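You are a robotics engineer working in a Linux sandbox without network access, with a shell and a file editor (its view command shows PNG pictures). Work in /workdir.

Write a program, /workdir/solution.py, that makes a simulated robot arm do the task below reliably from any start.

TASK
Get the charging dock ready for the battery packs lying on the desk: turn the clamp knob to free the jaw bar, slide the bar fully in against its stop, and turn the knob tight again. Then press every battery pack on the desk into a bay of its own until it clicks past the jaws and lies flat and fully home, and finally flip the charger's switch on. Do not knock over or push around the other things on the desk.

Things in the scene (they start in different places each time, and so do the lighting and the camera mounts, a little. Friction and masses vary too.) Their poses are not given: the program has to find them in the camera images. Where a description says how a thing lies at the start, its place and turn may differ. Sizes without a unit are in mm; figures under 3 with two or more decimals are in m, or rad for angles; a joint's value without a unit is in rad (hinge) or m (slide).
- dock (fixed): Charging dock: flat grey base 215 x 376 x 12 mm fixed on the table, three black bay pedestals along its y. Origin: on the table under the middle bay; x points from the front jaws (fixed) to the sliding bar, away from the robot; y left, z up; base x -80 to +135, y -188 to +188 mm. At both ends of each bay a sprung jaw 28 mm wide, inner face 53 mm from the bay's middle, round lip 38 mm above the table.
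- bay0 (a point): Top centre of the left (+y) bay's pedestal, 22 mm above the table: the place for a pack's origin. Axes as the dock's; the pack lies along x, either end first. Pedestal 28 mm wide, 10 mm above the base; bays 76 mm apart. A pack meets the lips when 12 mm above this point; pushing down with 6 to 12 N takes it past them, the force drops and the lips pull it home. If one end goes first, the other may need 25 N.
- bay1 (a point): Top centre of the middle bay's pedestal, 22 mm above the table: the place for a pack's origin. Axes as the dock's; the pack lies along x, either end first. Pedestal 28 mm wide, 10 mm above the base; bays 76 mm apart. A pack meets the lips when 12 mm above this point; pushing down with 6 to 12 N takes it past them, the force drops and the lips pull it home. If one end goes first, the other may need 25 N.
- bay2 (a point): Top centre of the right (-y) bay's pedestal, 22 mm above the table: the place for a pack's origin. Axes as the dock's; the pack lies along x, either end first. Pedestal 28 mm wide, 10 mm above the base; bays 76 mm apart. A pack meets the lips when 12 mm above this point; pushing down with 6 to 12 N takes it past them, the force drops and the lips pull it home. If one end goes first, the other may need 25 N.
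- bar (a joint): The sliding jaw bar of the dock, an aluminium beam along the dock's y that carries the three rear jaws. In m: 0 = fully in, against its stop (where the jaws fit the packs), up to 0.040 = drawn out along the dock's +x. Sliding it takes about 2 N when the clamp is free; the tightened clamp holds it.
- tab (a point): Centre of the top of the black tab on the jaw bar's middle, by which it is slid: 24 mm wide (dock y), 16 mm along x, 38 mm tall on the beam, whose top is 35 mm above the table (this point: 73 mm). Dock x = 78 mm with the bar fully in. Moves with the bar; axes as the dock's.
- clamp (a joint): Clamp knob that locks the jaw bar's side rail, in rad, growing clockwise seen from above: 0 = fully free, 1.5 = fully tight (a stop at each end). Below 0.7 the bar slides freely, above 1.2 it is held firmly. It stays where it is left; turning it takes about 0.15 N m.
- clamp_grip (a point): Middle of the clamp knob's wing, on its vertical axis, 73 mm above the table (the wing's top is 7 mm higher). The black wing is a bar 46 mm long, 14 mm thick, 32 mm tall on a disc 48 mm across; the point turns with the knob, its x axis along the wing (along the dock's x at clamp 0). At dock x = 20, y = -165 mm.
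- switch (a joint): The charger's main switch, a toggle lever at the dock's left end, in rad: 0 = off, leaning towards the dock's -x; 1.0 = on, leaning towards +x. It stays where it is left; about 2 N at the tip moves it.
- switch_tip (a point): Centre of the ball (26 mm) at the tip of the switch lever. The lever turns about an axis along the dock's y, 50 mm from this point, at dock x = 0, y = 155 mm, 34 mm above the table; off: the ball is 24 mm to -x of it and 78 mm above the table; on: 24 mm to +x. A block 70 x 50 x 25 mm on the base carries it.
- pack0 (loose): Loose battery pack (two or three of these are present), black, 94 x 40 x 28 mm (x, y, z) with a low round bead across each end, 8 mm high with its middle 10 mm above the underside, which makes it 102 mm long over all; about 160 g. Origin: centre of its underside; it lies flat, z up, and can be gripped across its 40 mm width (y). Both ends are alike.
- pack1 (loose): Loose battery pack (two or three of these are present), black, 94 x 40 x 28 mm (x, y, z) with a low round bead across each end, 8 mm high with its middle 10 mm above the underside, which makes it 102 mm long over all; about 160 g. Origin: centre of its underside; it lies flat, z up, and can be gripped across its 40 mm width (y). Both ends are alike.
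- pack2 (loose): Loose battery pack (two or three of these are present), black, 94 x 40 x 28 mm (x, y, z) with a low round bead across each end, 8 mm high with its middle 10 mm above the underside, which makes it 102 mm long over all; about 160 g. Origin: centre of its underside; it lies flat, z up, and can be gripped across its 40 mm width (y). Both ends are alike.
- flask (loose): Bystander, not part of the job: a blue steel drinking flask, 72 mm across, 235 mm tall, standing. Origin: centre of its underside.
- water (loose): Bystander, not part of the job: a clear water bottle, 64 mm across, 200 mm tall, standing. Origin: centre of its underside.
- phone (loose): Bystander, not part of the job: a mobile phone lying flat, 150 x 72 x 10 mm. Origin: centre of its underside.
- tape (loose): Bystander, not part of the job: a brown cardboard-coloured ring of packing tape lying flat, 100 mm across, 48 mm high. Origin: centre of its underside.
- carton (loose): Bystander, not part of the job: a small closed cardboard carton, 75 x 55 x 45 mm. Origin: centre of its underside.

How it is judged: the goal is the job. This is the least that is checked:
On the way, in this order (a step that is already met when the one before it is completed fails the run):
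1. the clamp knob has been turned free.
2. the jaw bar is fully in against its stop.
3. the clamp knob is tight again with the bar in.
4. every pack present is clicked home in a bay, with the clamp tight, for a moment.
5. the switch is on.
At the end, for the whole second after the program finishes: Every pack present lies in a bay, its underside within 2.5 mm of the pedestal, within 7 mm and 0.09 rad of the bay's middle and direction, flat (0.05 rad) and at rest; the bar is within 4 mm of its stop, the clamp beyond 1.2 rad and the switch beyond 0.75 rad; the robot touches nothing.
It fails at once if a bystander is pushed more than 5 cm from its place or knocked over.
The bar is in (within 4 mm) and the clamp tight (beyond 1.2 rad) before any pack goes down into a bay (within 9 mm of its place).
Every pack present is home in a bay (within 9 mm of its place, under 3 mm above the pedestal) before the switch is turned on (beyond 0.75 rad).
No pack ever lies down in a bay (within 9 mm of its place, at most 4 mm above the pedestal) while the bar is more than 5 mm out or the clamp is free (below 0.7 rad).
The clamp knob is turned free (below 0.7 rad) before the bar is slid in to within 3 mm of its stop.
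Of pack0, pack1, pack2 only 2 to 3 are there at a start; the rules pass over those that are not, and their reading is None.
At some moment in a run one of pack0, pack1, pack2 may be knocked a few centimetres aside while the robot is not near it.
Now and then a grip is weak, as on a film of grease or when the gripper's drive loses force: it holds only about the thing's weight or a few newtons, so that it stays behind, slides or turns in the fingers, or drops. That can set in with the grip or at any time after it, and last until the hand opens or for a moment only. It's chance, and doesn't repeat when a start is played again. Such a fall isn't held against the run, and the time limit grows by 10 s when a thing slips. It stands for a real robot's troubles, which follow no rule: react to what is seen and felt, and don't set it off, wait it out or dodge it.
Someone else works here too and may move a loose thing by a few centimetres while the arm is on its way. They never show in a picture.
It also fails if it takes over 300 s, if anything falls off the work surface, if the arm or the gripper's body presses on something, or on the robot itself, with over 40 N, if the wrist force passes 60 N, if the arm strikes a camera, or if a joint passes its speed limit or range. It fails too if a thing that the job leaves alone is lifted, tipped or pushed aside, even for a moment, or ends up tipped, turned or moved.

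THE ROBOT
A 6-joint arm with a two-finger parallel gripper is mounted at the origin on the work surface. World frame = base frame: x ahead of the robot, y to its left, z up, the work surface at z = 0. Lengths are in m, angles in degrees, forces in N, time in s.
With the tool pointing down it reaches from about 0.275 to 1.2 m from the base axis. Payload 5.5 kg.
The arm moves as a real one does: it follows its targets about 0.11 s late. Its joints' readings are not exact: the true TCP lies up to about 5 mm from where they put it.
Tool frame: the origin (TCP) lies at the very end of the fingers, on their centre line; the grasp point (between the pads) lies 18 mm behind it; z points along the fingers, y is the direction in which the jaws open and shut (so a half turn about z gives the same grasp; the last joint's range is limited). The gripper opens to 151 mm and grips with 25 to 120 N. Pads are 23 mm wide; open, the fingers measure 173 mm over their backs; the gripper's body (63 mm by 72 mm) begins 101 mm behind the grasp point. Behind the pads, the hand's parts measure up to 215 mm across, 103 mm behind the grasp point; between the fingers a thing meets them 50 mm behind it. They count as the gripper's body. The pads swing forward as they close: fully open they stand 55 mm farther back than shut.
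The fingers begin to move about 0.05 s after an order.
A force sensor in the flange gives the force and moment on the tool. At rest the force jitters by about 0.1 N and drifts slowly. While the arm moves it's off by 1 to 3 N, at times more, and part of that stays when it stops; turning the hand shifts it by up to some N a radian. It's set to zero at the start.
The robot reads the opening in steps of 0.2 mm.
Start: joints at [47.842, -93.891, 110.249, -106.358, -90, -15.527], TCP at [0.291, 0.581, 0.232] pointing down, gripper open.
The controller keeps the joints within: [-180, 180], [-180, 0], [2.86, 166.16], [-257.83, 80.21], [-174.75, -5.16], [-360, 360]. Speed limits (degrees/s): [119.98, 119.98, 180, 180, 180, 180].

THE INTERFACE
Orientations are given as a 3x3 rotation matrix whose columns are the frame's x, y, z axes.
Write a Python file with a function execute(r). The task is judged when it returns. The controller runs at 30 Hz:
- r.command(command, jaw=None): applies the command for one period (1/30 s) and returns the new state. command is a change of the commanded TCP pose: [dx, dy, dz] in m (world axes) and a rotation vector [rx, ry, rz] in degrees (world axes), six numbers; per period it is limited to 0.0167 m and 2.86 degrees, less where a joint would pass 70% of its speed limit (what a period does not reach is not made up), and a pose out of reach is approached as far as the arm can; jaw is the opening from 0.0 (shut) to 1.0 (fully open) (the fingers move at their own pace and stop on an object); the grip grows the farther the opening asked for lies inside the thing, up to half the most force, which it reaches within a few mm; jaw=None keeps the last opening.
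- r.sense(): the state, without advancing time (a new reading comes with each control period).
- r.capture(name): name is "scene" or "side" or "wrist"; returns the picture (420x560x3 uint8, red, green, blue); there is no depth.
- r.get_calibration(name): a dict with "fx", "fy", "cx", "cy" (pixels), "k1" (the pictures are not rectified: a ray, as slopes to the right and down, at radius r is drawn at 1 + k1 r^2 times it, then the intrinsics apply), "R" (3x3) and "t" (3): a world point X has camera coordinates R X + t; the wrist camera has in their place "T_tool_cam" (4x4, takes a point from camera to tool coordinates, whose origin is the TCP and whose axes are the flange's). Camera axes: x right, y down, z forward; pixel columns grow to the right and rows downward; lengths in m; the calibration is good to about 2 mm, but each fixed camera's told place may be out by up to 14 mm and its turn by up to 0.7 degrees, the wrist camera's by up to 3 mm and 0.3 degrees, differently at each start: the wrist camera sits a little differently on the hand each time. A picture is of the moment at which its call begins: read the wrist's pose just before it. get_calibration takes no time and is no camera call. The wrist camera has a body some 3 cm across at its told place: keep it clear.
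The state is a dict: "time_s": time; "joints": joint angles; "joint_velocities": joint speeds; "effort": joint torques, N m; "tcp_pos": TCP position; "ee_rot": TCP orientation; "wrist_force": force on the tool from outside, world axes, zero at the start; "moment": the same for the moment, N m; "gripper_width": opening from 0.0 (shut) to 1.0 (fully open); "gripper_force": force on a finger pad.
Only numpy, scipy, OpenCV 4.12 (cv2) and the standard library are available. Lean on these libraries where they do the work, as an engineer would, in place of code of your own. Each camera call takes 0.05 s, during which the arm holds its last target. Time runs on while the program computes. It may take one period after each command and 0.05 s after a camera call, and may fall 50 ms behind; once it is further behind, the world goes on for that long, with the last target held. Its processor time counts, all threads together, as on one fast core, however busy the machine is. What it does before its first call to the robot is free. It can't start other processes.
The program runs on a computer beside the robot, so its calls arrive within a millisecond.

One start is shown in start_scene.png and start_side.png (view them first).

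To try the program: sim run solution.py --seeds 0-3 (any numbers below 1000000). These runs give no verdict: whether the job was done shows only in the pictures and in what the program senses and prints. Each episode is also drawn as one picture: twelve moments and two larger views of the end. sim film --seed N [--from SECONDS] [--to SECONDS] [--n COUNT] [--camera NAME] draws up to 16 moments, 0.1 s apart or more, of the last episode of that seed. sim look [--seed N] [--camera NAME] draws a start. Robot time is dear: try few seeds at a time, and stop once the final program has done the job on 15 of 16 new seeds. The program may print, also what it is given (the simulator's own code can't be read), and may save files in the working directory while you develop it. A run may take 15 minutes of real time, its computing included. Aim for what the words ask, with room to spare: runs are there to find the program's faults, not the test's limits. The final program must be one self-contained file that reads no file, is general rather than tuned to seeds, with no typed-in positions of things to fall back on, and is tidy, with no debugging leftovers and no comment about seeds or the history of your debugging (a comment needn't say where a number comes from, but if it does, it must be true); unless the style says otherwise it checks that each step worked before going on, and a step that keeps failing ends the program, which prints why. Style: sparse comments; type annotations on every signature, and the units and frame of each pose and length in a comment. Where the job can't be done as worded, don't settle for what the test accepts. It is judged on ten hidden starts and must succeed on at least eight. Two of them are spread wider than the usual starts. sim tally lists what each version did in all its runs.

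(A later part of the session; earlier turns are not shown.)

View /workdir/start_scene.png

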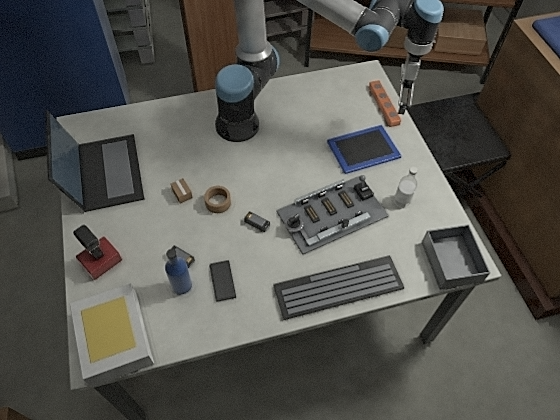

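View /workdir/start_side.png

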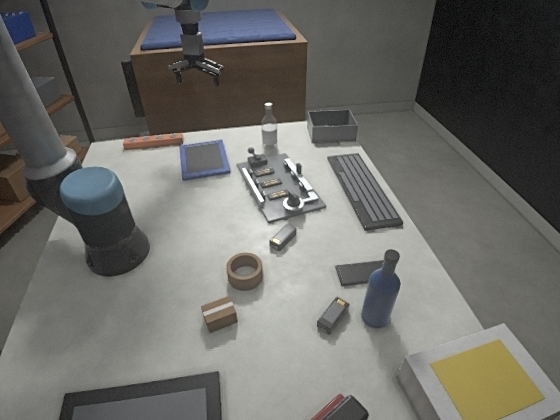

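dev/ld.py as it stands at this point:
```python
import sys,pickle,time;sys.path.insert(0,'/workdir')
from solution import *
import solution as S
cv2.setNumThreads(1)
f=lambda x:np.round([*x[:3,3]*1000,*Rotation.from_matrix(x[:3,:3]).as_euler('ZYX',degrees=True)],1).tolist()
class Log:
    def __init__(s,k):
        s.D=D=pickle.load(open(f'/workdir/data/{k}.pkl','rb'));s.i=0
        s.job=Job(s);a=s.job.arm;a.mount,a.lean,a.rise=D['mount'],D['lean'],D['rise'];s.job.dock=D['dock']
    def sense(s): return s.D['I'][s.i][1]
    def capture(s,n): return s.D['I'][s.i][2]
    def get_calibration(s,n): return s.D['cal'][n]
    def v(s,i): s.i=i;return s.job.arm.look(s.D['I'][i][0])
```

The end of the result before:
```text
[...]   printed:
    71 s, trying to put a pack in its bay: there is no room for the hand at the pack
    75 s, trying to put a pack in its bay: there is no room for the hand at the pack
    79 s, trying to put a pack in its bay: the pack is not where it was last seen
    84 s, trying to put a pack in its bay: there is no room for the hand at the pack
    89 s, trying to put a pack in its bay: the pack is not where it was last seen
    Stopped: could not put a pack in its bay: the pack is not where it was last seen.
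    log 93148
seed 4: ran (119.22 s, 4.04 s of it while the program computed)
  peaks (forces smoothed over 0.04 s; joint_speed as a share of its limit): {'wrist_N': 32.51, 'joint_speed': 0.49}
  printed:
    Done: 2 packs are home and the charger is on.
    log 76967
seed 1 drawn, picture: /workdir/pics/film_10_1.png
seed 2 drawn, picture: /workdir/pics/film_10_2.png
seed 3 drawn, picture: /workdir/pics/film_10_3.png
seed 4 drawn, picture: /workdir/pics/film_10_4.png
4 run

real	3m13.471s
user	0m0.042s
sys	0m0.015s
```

```bash
cd /workdir; for k in 59832 90679 93148 76967; do echo == $k; grep -v -e 'feel None' -e ' fit ' data/$k.txt | cut -c1-220; done
cat > dev/hm.py <<'E'
from ld import *
def hmap(c,P,ctr):
    H=np.zeros((420,560),'f4');i=np.rint((ctr[0]-c[:,0])/.0015+210).astype(int);j=np.rint((ctr[1]-c[:,1])/.0015+280).astype(int)
    ok=(i>=0)&(i<420)&(j>=0)&(j<560);np.maximum.at(H,(i[ok],j[ok]),c[ok,2]);H=cv2.dilate(H,np.ones((3,3)))
    a=cv2.applyColorMap(np.clip(H*1000,0,255).astype('u1'),cv2.COLORMAP_TURBO);a[H==0]=255
    for p in P:
        q=apply(p,np.array([[-.047,-.02,0],[.047,-.02,0],[.047,.02,0],[-.047,.02,0]]));cv2.polylines(a,[np.stack([(ctr[1]-q[:,1])/.0015+280,(ctr[0]-q[:,0])/.0015+210],1).astype('i4')],1,(0,0,0),1)
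    return a
if __name__=='__main__':
  rows=[]
  for k,n in zip(sys.argv[1::2],sys.argv[2::2]):
    L=Log(k);n=int(n);nv=3;vs=[L.v(i) for i in range(n-nv+1,n+1)]
    x,y=L.D['I'][n-1][1]['tcp_pos'][:2]-[.1,0]
    P=find_packs(vs,(x-.3,x+.3,y-.4,y+.4));p=min(P,key=lambda p:apart(p,pose(x,y)));print([f(q) for q in P])
    ms=[];o=S.clutter_mask
    def cm(*a): m=o(*a);ms.append(m);return m
    S.clutter_mask=cm;c=L.job.obstacles(vs,p,P);S.clutter_mask=o
    g=plan_grasp(p,c,False);print(f(g.hold),g.opening,g.gap,plan_carry(p[:2,3],L.job.dock[:2,3],c))
    ims=[]
    for v,m in zip(vs,ms):
        a=v.image[...,::-1].astype('u1').copy();a[(m>0)&(v.clear>0),2]=200;ims.append(a)
    rows.append(np.hstack(ims+[hmap(c,P,(x,y))]))
  cv2.imwrite('/workdir/dev/m.png',cv2.resize(np.vstack(rows),None,fx=.85,fy=.85,interpolation=cv2.INTER_AREA))
E
```

```text
== 59832
   6.9 #3 feel [0.1, -0.1, 22.7, -0.0, -0.0, 180.0] cpu0.1
  12.8 #6 measure_dock [[546.0, 119.2, 0.0, 10.3, 0.0, 0.0], [2.3, -0.5, -0.4, -0.2, -0.1, 0.2], [0.0054, 0.0022], -0.741, [-2.5797, 5.2992, 0.0]] cpu1.1
  14.4 #7 clamp_angle 1.407 cpu0.0
  21.0 #8 clamp_angle 0.089 cpu0.0
  26.3 #8 feel [98.6, -0.0, 52.3, -0.0, -0.1, -180.0] cpu0.0
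  28.1 #9 clamp_angle 0.087 cpu0.0
  34.8 #10 clamp_angle 1.489 cpu0.0
  40.9 #10 feel [98.7, -0.0, 52.2, -0.0, -0.1, -180.0] cpu0.0
  46.0 #13 find_packs [[416.4, -313.9, 0.0, 37.3, 0.0, 0.0], [469.4, -508.5, 0.0, 31.1, 0.0, 0.0]] cpu0.4
  49.5 #16 find_packs [[470.2, -508.4, 0.0, 31.1, 0.0, 0.0], [418.0, -314.8, 0.0, 37.3, 0.0, 0.0], [616.8, -242.2, 0.0, -141.9, 0.0, 0.0]] cpu0.7
  49.5 #16 obstacles (24294, 3) cpu0.5
  49.5 #16 plan_grasp ('G', [0.0, 0.0, 7.5, 0.0, 0.0, 180.0], 0.056, -0.0205) cpu0.1
  49.5 #16 plan_grasp ('G', [0.0, 0.0, -14.4, -90.0, 0.0, 180.0], 0.114, -0.0194) cpu0.0
  54.0 #19 find_packs [[470.4, -509.5, 0.0, 31.1, 0.0, 0.0], [418.6, -317.0, 0.0, 37.4, 0.0, 0.0], [618.1, -242.1, 0.0, -142.2, 0.0, 0.0]] cpu0.8
  54.0 #19 obstacles (21118, 3) cpu0.5
  54.0 #19 plan_grasp ('G', [0.0, 0.0, 7.5, 180.0, 0.0, 180.0], 0.056, 0.016) cpu0.0
  59.4 #21 pick None cpu0.2
  59.4 #22 held_pack [0.5, 0.5, 7.5, 179.9, 0.0, 180.0] cpu0.0
  59.4 #22 plan_carry [[0.5888, -0.0995], 0.1] cpu0.0
  61.6 #23 held_pack [0.5, 0.5, 7.5, 179.7, 0.0, 180.0] cpu0.0
  62.6 #24 held_pack [0.5, 0.6, 7.5, 179.8, 0.0, 180.0] cpu0.0
  65.3 #24 feel [-0.8, -75.9, 29.8, 0.0, 0.0, -180.0] cpu0.1
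  69.8 #25 feel [0.1, -76.1, 50.0, 0.0, -0.0, 180.0] cpu0.0
  70.1 #25 press_home None cpu0.2
  74.7 #28 find_packs [[470.2, -508.6, 0.0, 30.9, 0.0, 0.0], [418.0, -314.8, 0.0, 37.3, 0.0, 0.0], [557.0, 42.6, 24.5, -171.3, 1.4, 1.6]] cpu0.9
  74.7 #28 obstacles (25229, 3) cpu0.4
  74.7 #28 plan_grasp ('G', [0.0, 0.0, 7.5, 0.0, 0.0, 180.0], 0.048, -0.0138) cpu0.1
  74.7 #28 plan_grasp ('G', [0.0, 0.0, -14.4, -90.0, 0.0, 180.0], 0.114, -0.0215) cpu0.0
  78.6 #31 find_packs [[418.0, -314.9, 0.0, 37.3, 0.0, 0.0], [557.2, 42.6, 24.9, -171.8, 1.7, 1.3], [470.5, -508.4, 0.0, 30.7, 0.0, 0.0]] cpu1.5
  78.6 #31 obstacles (25030, 3) cpu0.5
  78.6 #31 plan_grasp ('G', [0.0, 0.0, 7.5, 0.0, 0.0, 180.0], 0.056, -0.0205) cpu0.1
  78.6 #31 plan_grasp ('G', [0.0, 0.0, -14.4, -90.0, 0.0, 180.0], 0.114, -0.0194) cpu0.0
  83.0 #34 find_packs [[417.9, -314.8, 0.0, 37.3, 0.0, 0.0], [557.1, 42.5, 24.7, -171.5, 1.5, 1.7], [470.3, -508.6, 0.0, 31.0, 0.0, 0.0]] cpu1.0
  83.0 #34 obstacles (25125, 3) cpu0.5
  83.0 #34 plan_grasp ('G', [0.0, 0.0, 7.5, 0.0, 0.0, 180.0], 0.048, -0.0131) cpu0.1
  83.0 #34 plan_grasp ('G', [0.0, 0.0, -14.4, -90.0, 0.0, 180.0], 0.114, -0.0216) cpu0.0
  87.0 #37 find_packs [[418.0, -314.9, 0.0, 37.3, 0.0, 0.0], [557.4, 42.4, 25.1, -171.8, 2.0, 1.4], [470.5, -508.4, 0.0, 30.7, 0.0, 0.0]] cpu1.6
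  87.0 #37 obstacles (25109, 3) cpu0.6
  87.0 #37 plan_grasp ('G', [0.0, 0.0, 7.5, 0.0, 0.0, 180.0], 0.056, -0.0205) cpu0.1
  87.0 #37 plan_grasp ('G', [0.0, 0.0, -14.4, -90.0, 0.0, 180.0], 0.114, -0.0194) cpu0.0
  91.8 #40 find_packs [[557.7, 44.6, 20.8, -169.6, 0.3, 0.4], [419.2, -314.8, 0.0, 37.0, 0.0, 0.0]] cpu1.4
== 90679
   6.5 #3 feel [0.1, 0.0, 22.7, 0.0, -0.0, 180.0] cpu0.1
  12.4 #6 measure_dock [[466.7, 159.7, 0.0, -9.8, 0.0, 0.0], [-0.3, -1.7, -1.4, 0.0, -0.2, 0.1], [0.0057, 0.002], -0.731, [0.0955, 2.1746, 0.0]] cpu1.1
  14.0 #7 clamp_angle 1.327 cpu0.0
  20.4 #8 clamp_angle 0.095 cpu0.0
  25.8 #8 feel [98.2, -0.1, 52.4, -0.0, -0.1, -180.0] cpu0.0
  27.6 #9 clamp_angle 0.128 cpu0.0
  34.2 #10 clamp_angle 1.502 cpu0.0
  40.5 #10 feel [98.2, 0.0, 52.3, -0.0, -0.1, -180.0] cpu0.0
  44.2 #13 find_packs [[512.7, -181.0, 0.0, 100.0, 0.0, 0.0], [392.1, -336.5, 0.0, -137.3, 0.0, 0.0]] cpu0.2
  47.8 #16 find_packs [[513.4, -180.8, 0.0, 100.1, 0.0, 0.0], [392.9, -336.2, 0.0, -137.4, 0.0, 0.0], [639.8, -156.7, 0.0, 108.1, 0.0, 0.0]] cpu0.7
  47.8 #16 obstacles (31058, 3) cpu0.5
  47.8 #16 plan_grasp ('G', [0.0, 0.0, 7.5, 180.0, 0.0, 180.0], 0.056, 0.0097) cpu0.1
  53.9 #18 pick None cpu0.3
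  53.9 #19 held_pack [0.2, 0.1, 7.5, -179.9, 0.0, 180.0] cpu0.0
  53.9 #19 plan_carry [[0.5237, -0.088], 0.1] cpu0.0
  56.7 #20 held_pack [0.2, -0.1, 7.5, -179.8, 0.0, -180.0] cpu0.0
  57.7 #21 held_pack [0.3, -0.1, 7.5, -180.0, 0.0, -180.0] cpu0.0
  60.4 #21 feel [-0.3, -76.0, 29.9, 0.0, 0.0, 180.0] cpu0.1
  64.9 #22 feel [0.1, -76.0, 50.0, 0.0, -0.0, 180.0] cpu0.0
  65.2 #22 press_home None cpu0.2
  69.5 #25 find_packs [[656.9, -165.0, 0.0, 108.2, 0.0, 0.0], [453.7, 86.5, 21.7, 171.9, -0.1, 0.6], [393.2, -335.9, 0.0, -137.4, 0.0, 0.0]] cpu0.7
  69.5 #25 obstacles (28687, 3) cpu0.4
  69.5 #25 plan_grasp ('G', [0.0, 0.0, 7.5, 0.0, 0.0, 180.0], 0.056, 0.016) cpu0.0
  76.2 #27 pick None cpu0.3
  76.2 #28 held_pack [0.3, -0.1, 7.5, 0.2, 0.0, 180.0] cpu0.1
  76.2 #28 plan_carry [[0.562, 0.0376], 0.093] cpu0.0
  80.3 #29 held_pack [-0.2, -0.1, 7.5, 0.2, 0.0, 180.0] cpu0.0
  81.2 #30 held_pack [0.2, -0.1, 7.5, 0.1, 0.0, 180.0] cpu0.0
  83.9 #30 feel [0.0, -0.0, 29.8, 0.0, -0.0, 180.0] cpu0.1
  88.5 #31 feel [0.1, 0.0, 50.0, 0.0, -0.0, 180.0] cpu0.0
  88.7 #31 press_home None cpu0.2
  93.7 #34 find_packs [[392.2, -336.5, 0.0, -137.4, 0.0, 0.0]] cpu0.4
  93.7 #34 obstacles (44060, 3) cpu0.5
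  93.7 #34 plan_grasp ('G', [-16.0, 0.0, 7.5, 180.0, 0.0, 180.0], 0.056, -0.0198) cpu0.1
  93.7 #34 plan_grasp ('G', [0.0, 0.0, -14.4, 90.0, 0.0, 180.0], 0.114, -0.0304) cpu0.0
  97.0 #37 find_packs [[392.1, -336.4, 0.0, -137.4, 0.0, 0.0]] cpu0.3
  97.0 #37 obstacles (45366, 3) cpu0.5
  97.0 #37 plan_grasp ('G', [-16.0, 0.0, 7.5, 180.0, 0.0, 180.0], 0.056, -0.0198) cpu0.1
  97.0 #37 plan_grasp ('G', [0.0, 0.0, -14.4, 90.0, 0.0, 180.0], 0.114, -0.0304) cpu0.0
 100.5 #40 find_packs [[392.0, -336.3, 0.0, -137.4, 0.0, 0.0]] cpu0.3
 100.5 #40 obstacles (44119, 3) cpu0.5
 100.5 #40 plan_grasp ('G', [-16.0, 0.0, 7.5, 180.0, 0.0, 180.0], 0.056, -0.0198) cpu0.1
 100.5 #40 plan_grasp ('G', [0.0, 0.0, -14.4, 90.0, 0.0, 180.0], 0.114, -0.0304) cpu0.0
 103.7 #43 find_packs [[392.2, -336.5, 0.0, -137.4, 0.0, 0.0]] cpu0.3
 103.7 #43 obstacles (45290, 3) cpu0.4
 103.7 #43 plan_grasp ('G', [-16.0, 0.0, 7.5, 180.0, 0.0, 180.0], 0.056, -0.0198) cpu0.1
 103.7 #43 plan_grasp ('G', [0.0, 0.0, -14.4, 90.0, 0.0, 180.0], 0.114, -0.0304) cpu0.0
 107.1 #46 find_packs [[392.1, -336.4, 0.0, -137.4, 0.0, 0.0]] cpu0.3
 107.1 #46 obstacles (43918, 3) cpu0.5
 107.1 #46 plan_grasp ('G', [-16.0, 0.0, 7.5, 180.0, 0.0, 180.0], 0.056, -0.0198) cpu0.1
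 107.1 #46 plan_grasp ('G', [0.0, 0.0, -14.4, 90.0, 0.0, 180.0], 0.114, -0.0304) cpu0.0
== 93148
   6.9 #3 feel [0.0, -0.0, 22.8, 0.0, -0.0, 180.0] cpu0.1
  12.8 #6 measure_dock [[596.8, 146.7, 0.0, 1.6, 0.0, 0.0], [-0.3, 0.2, 0.9, 0.1, 0.0, 0.1], [0.0057, 0.0026], -0.756, [1.8789, 0.4321, 0.0]] cpu2.1
  15.0 #7 clamp_angle 1.423 cpu0.0
  21.5 #8 clamp_angle 0.088 cpu0.0
  26.9 #8 feel [98.1, -0.0, 52.3, -0.0, -0.1, -180.0] cpu0.0
  28.8 #9 clamp_angle 0.079 cpu0.0
  35.5 #10 clamp_angle 1.488 cpu0.0
  41.8 #10 feel [98.2, -0.0, 52.2, -0.0, -0.1, -180.0] cpu0.0
  45.8 #13 find_packs [[446.8, -57.8, 0.0, -68.1, 0.0, 0.0], [450.2, -278.8, 0.0, -107.6, 0.0, 0.0]] cpu0.2
  49.1 #16 find_packs [[449.5, -279.6, 0.0, -107.5, 0.0, 0.0], [445.9, -58.0, 0.0, -68.4, 0.0, 0.0]] cpu1.0
  49.1 #16 obstacles (32754, 3) cpu0.5
  49.1 #16 plan_grasp ('G', [0.0, 0.0, 7.5, 0.0, 0.0, 180.0], 0.056, 0.016) cpu0.1
  55.1 #18 pick None cpu0.3
  55.1 #19 held_pack [0.3, 0.3, 7.5, 0.2, 0.0, 180.0] cpu0.0
  55.1 #19 plan_carry [[0.5233, 0.0064], 0.1] cpu0.0
  57.9 #20 held_pack [0.4, 0.1, 7.5, 0.3, 0.0, 180.0] cpu0.0
  58.9 #21 held_pack [0.4, 0.1, 7.5, 0.3, 0.0, 180.0] cpu0.0
  61.6 #21 feel [-0.3, -76.0, 29.9, 0.0, 0.0, 180.0] cpu0.1
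  66.2 #22 feel [0.1, -76.1, 50.0, 0.0, -0.0, 180.0] cpu0.0
  66.4 #22 press_home None cpu0.2
  71.0 #25 find_packs [[450.1, -278.8, 0.0, -107.5, 0.0, 0.0]] cpu1.0
  71.0 #25 obstacles (36751, 3) cpu0.5
  71.0 #25 plan_grasp ('G', [0.0, 0.0, 7.5, 180.0, 0.0, 180.0], 0.056, -0.0212) cpu0.1
  71.0 #25 plan_grasp ('G', [0.0, 0.0, -14.4, 90.0, 0.0, 180.0], 0.114, -0.0135) cpu0.0
  75.0 #28 find_packs [[450.3, -278.7, 0.0, -107.6, 0.0, 0.0], [596.8, 86.3, 0.0, 1.4, 0.0, 0.0]] cpu0.8
  75.0 #28 obstacles (37286, 3) cpu0.5
  75.0 #28 plan_grasp ('G', [0.0, 0.0, 7.5, 180.0, 0.0, 180.0], 0.056, -0.021) cpu0.1
  75.0 #28 plan_grasp ('G', [0.0, 0.0, -14.4, 90.0, 0.0, 180.0], 0.114, -0.0159) cpu0.0
  79.2 #31 find_packs [[597.6, 71.1, 20.9, 1.6, 1.2, 0.3], [450.9, -278.6, 0.0, -107.6, 0.0, 0.0]] cpu0.9
  84.0 #34 find_packs [[450.0, -278.8, 0.0, -107.5, 0.0, 0.0], [597.2, 86.2, 0.0, 1.3, 0.0, 0.0]] cpu0.8
  84.0 #34 obstacles (37267, 3) cpu0.5
  84.0 #34 plan_grasp ('G', [0.0, 0.0, 7.5, 180.0, 0.0, 180.0], 0.056, -0.0211) cpu0.1
  84.0 #34 plan_grasp ('G', [0.0, 0.0, -14.4, 90.0, 0.0, 180.0], 0.114, -0.0136) cpu0.0
  89.2 #37 find_packs [[597.4, 71.3, 20.7, 1.6, 1.4, 0.7], [450.9, -278.6, 0.0, -107.7, 0.0, 0.0]] cpu0.9
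== 76967
   6.7 #3 feel [0.1, 0.0, 22.7, 0.0, -0.0, 180.0] cpu0.1
  12.6 #6 measure_dock [[553.5, 147.1, 0.0, -10.0, 0.0, 0.0], [-0.0, 0.9, -2.5, 0.3, -0.1, 0.0], [0.0029, 0.0036], -0.742, [-3.8938, -2.0914, 0.0]] cpu1.2
  14.3 #7 clamp_angle 1.473 cpu0.0
  20.9 #8 clamp_angle 0.12 cpu0.0
  26.3 #8 feel [98.1, -0.1, 52.3, -0.0, -0.1, -180.0] cpu0.0
  28.2 #9 clamp_angle 0.116 cpu0.0
  34.8 #10 clamp_angle 1.506 cpu0.0
  41.1 #10 feel [98.2, -0.0, 52.2, -0.0, -0.1, -180.0] cpu0.0
  44.7 #13 find_packs [[495.6, -330.4, 0.0, -54.6, 0.0, 0.0], [529.7, -207.1, 0.0, -175.0, 0.0, 0.0]] cpu0.2
  48.3 #16 find_packs [[496.8, -330.0, 0.0, -54.2, 0.0, 0.0], [530.2, -206.9, 0.0, -175.2, 0.0, 0.0]] cpu0.4
  48.3 #16 obstacles (29821, 3) cpu0.4
  48.3 #16 plan_grasp ('G', [0.0, 0.0, 7.5, 180.0, 0.0, 180.0], 0.056, 0.0001) cpu0.2
  48.3 #16 plan_grasp ('G', [0.0, 0.0, -14.4, 90.0, 0.0, 180.0], 0.114, -0.0204) cpu0.0
  53.4 #18 pick None cpu0.4
  53.4 #19 held_pack [0.2, -0.0, 7.5, -180.0, 0.0, -180.0] cpu0.0
  53.4 #19 plan_carry [[0.5354, -0.0671], 0.1] cpu0.0
  55.5 #20 held_pack [0.4, -0.0, 7.5, 180.0, 0.0, 180.0] cpu0.0
  56.5 #21 held_pack [0.5, 0.0, 7.5, -180.0, 0.0, 180.0] cpu0.0
  59.2 #21 feel [-0.2, -76.0, 29.9, 0.0, 0.0, 180.0] cpu0.1
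  63.8 #22 feel [0.1, -76.0, 50.0, 0.0, -0.0, 180.0] cpu0.0
  64.0 #22 press_home None cpu0.2
  68.6 #25 find_packs [[496.6, -329.8, 0.0, -54.5, 0.0, 0.0]] cpu0.4
  68.6 #25 obstacles (38632, 3) cpu0.4
  68.6 #25 plan_grasp ('G', [0.0, 0.0, 7.5, 0.0, 0.0, 180.0], 0.056, 0.016) cpu0.1
  74.1 #27 pick None cpu0.2
  74.1 #28 held_pack [0.2, 0.1, 7.5, 0.1, 0.0, 180.0] cpu0.0
  74.1 #28 plan_carry [[0.5647, -0.2516], 0.25] cpu0.0
  77.6 #29 held_pack [0.2, 0.0, 7.5, 0.2, 0.0, 180.0] cpu0.1
  80.7 #30 held_pack [0.2, 0.0, 7.5, 0.2, 0.0, 180.0] cpu0.0
  83.4 #30 feel [-0.0, -0.0, 29.9, -0.0, -0.0, 180.0] cpu0.1
  88.0 #31 feel [0.1, 0.0, 50.0, 0.0, -0.0, 180.0] cpu0.0
  88.2 #31 press_home None cpu0.2
  92.5 #34 find_packs [] cpu0.1
  94.0 #35 find_packs [] cpu0.1
  95.8 #36 find_packs [[553.5, 157.8, 0.0, -10.0, 0.0, 0.0], [539.0, 80.5, 0.0, 169.9, 0.0, 0.0]] cpu0.3
  97.4 #37 find_packs [[544.0, 159.0, 0.0, -10.9, 0.0, 0.0]] cpu0.1
  99.3 #38 find_packs [[543.8, 146.3, 0.0, -10.3, 0.0, 0.0], [527.1, 69.3, 0.0, 169.9, 0.0, 0.0]] cpu0.1
 100.8 #39 find_packs [[537.9, 68.0, 0.0, 169.8, 0.0, 0.0], [554.9, 145.1, 0.0, -10.2, 0.0, 0.0]] cpu0.2
 102.7 #40 find_packs [] cpu0.1
 104.3 #41 find_packs [[542.7, 133.8, 0.0, -10.2, 0.0, 0.0]] cpu0.1
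 108.2 #44 find_packs [[539.7, 73.3, 21.4, 169.9, -0.0, -1.3], [553.0, 147.2, 19.8, -10.0, 0.3, 0.6]] cpu2.0
 116.9 #44 feel [-0.6, 155.0, 65.5, 0.0, 0.1, 180.0] cpu0.1
 117.6 #44 switch_on None cpu0.4
```

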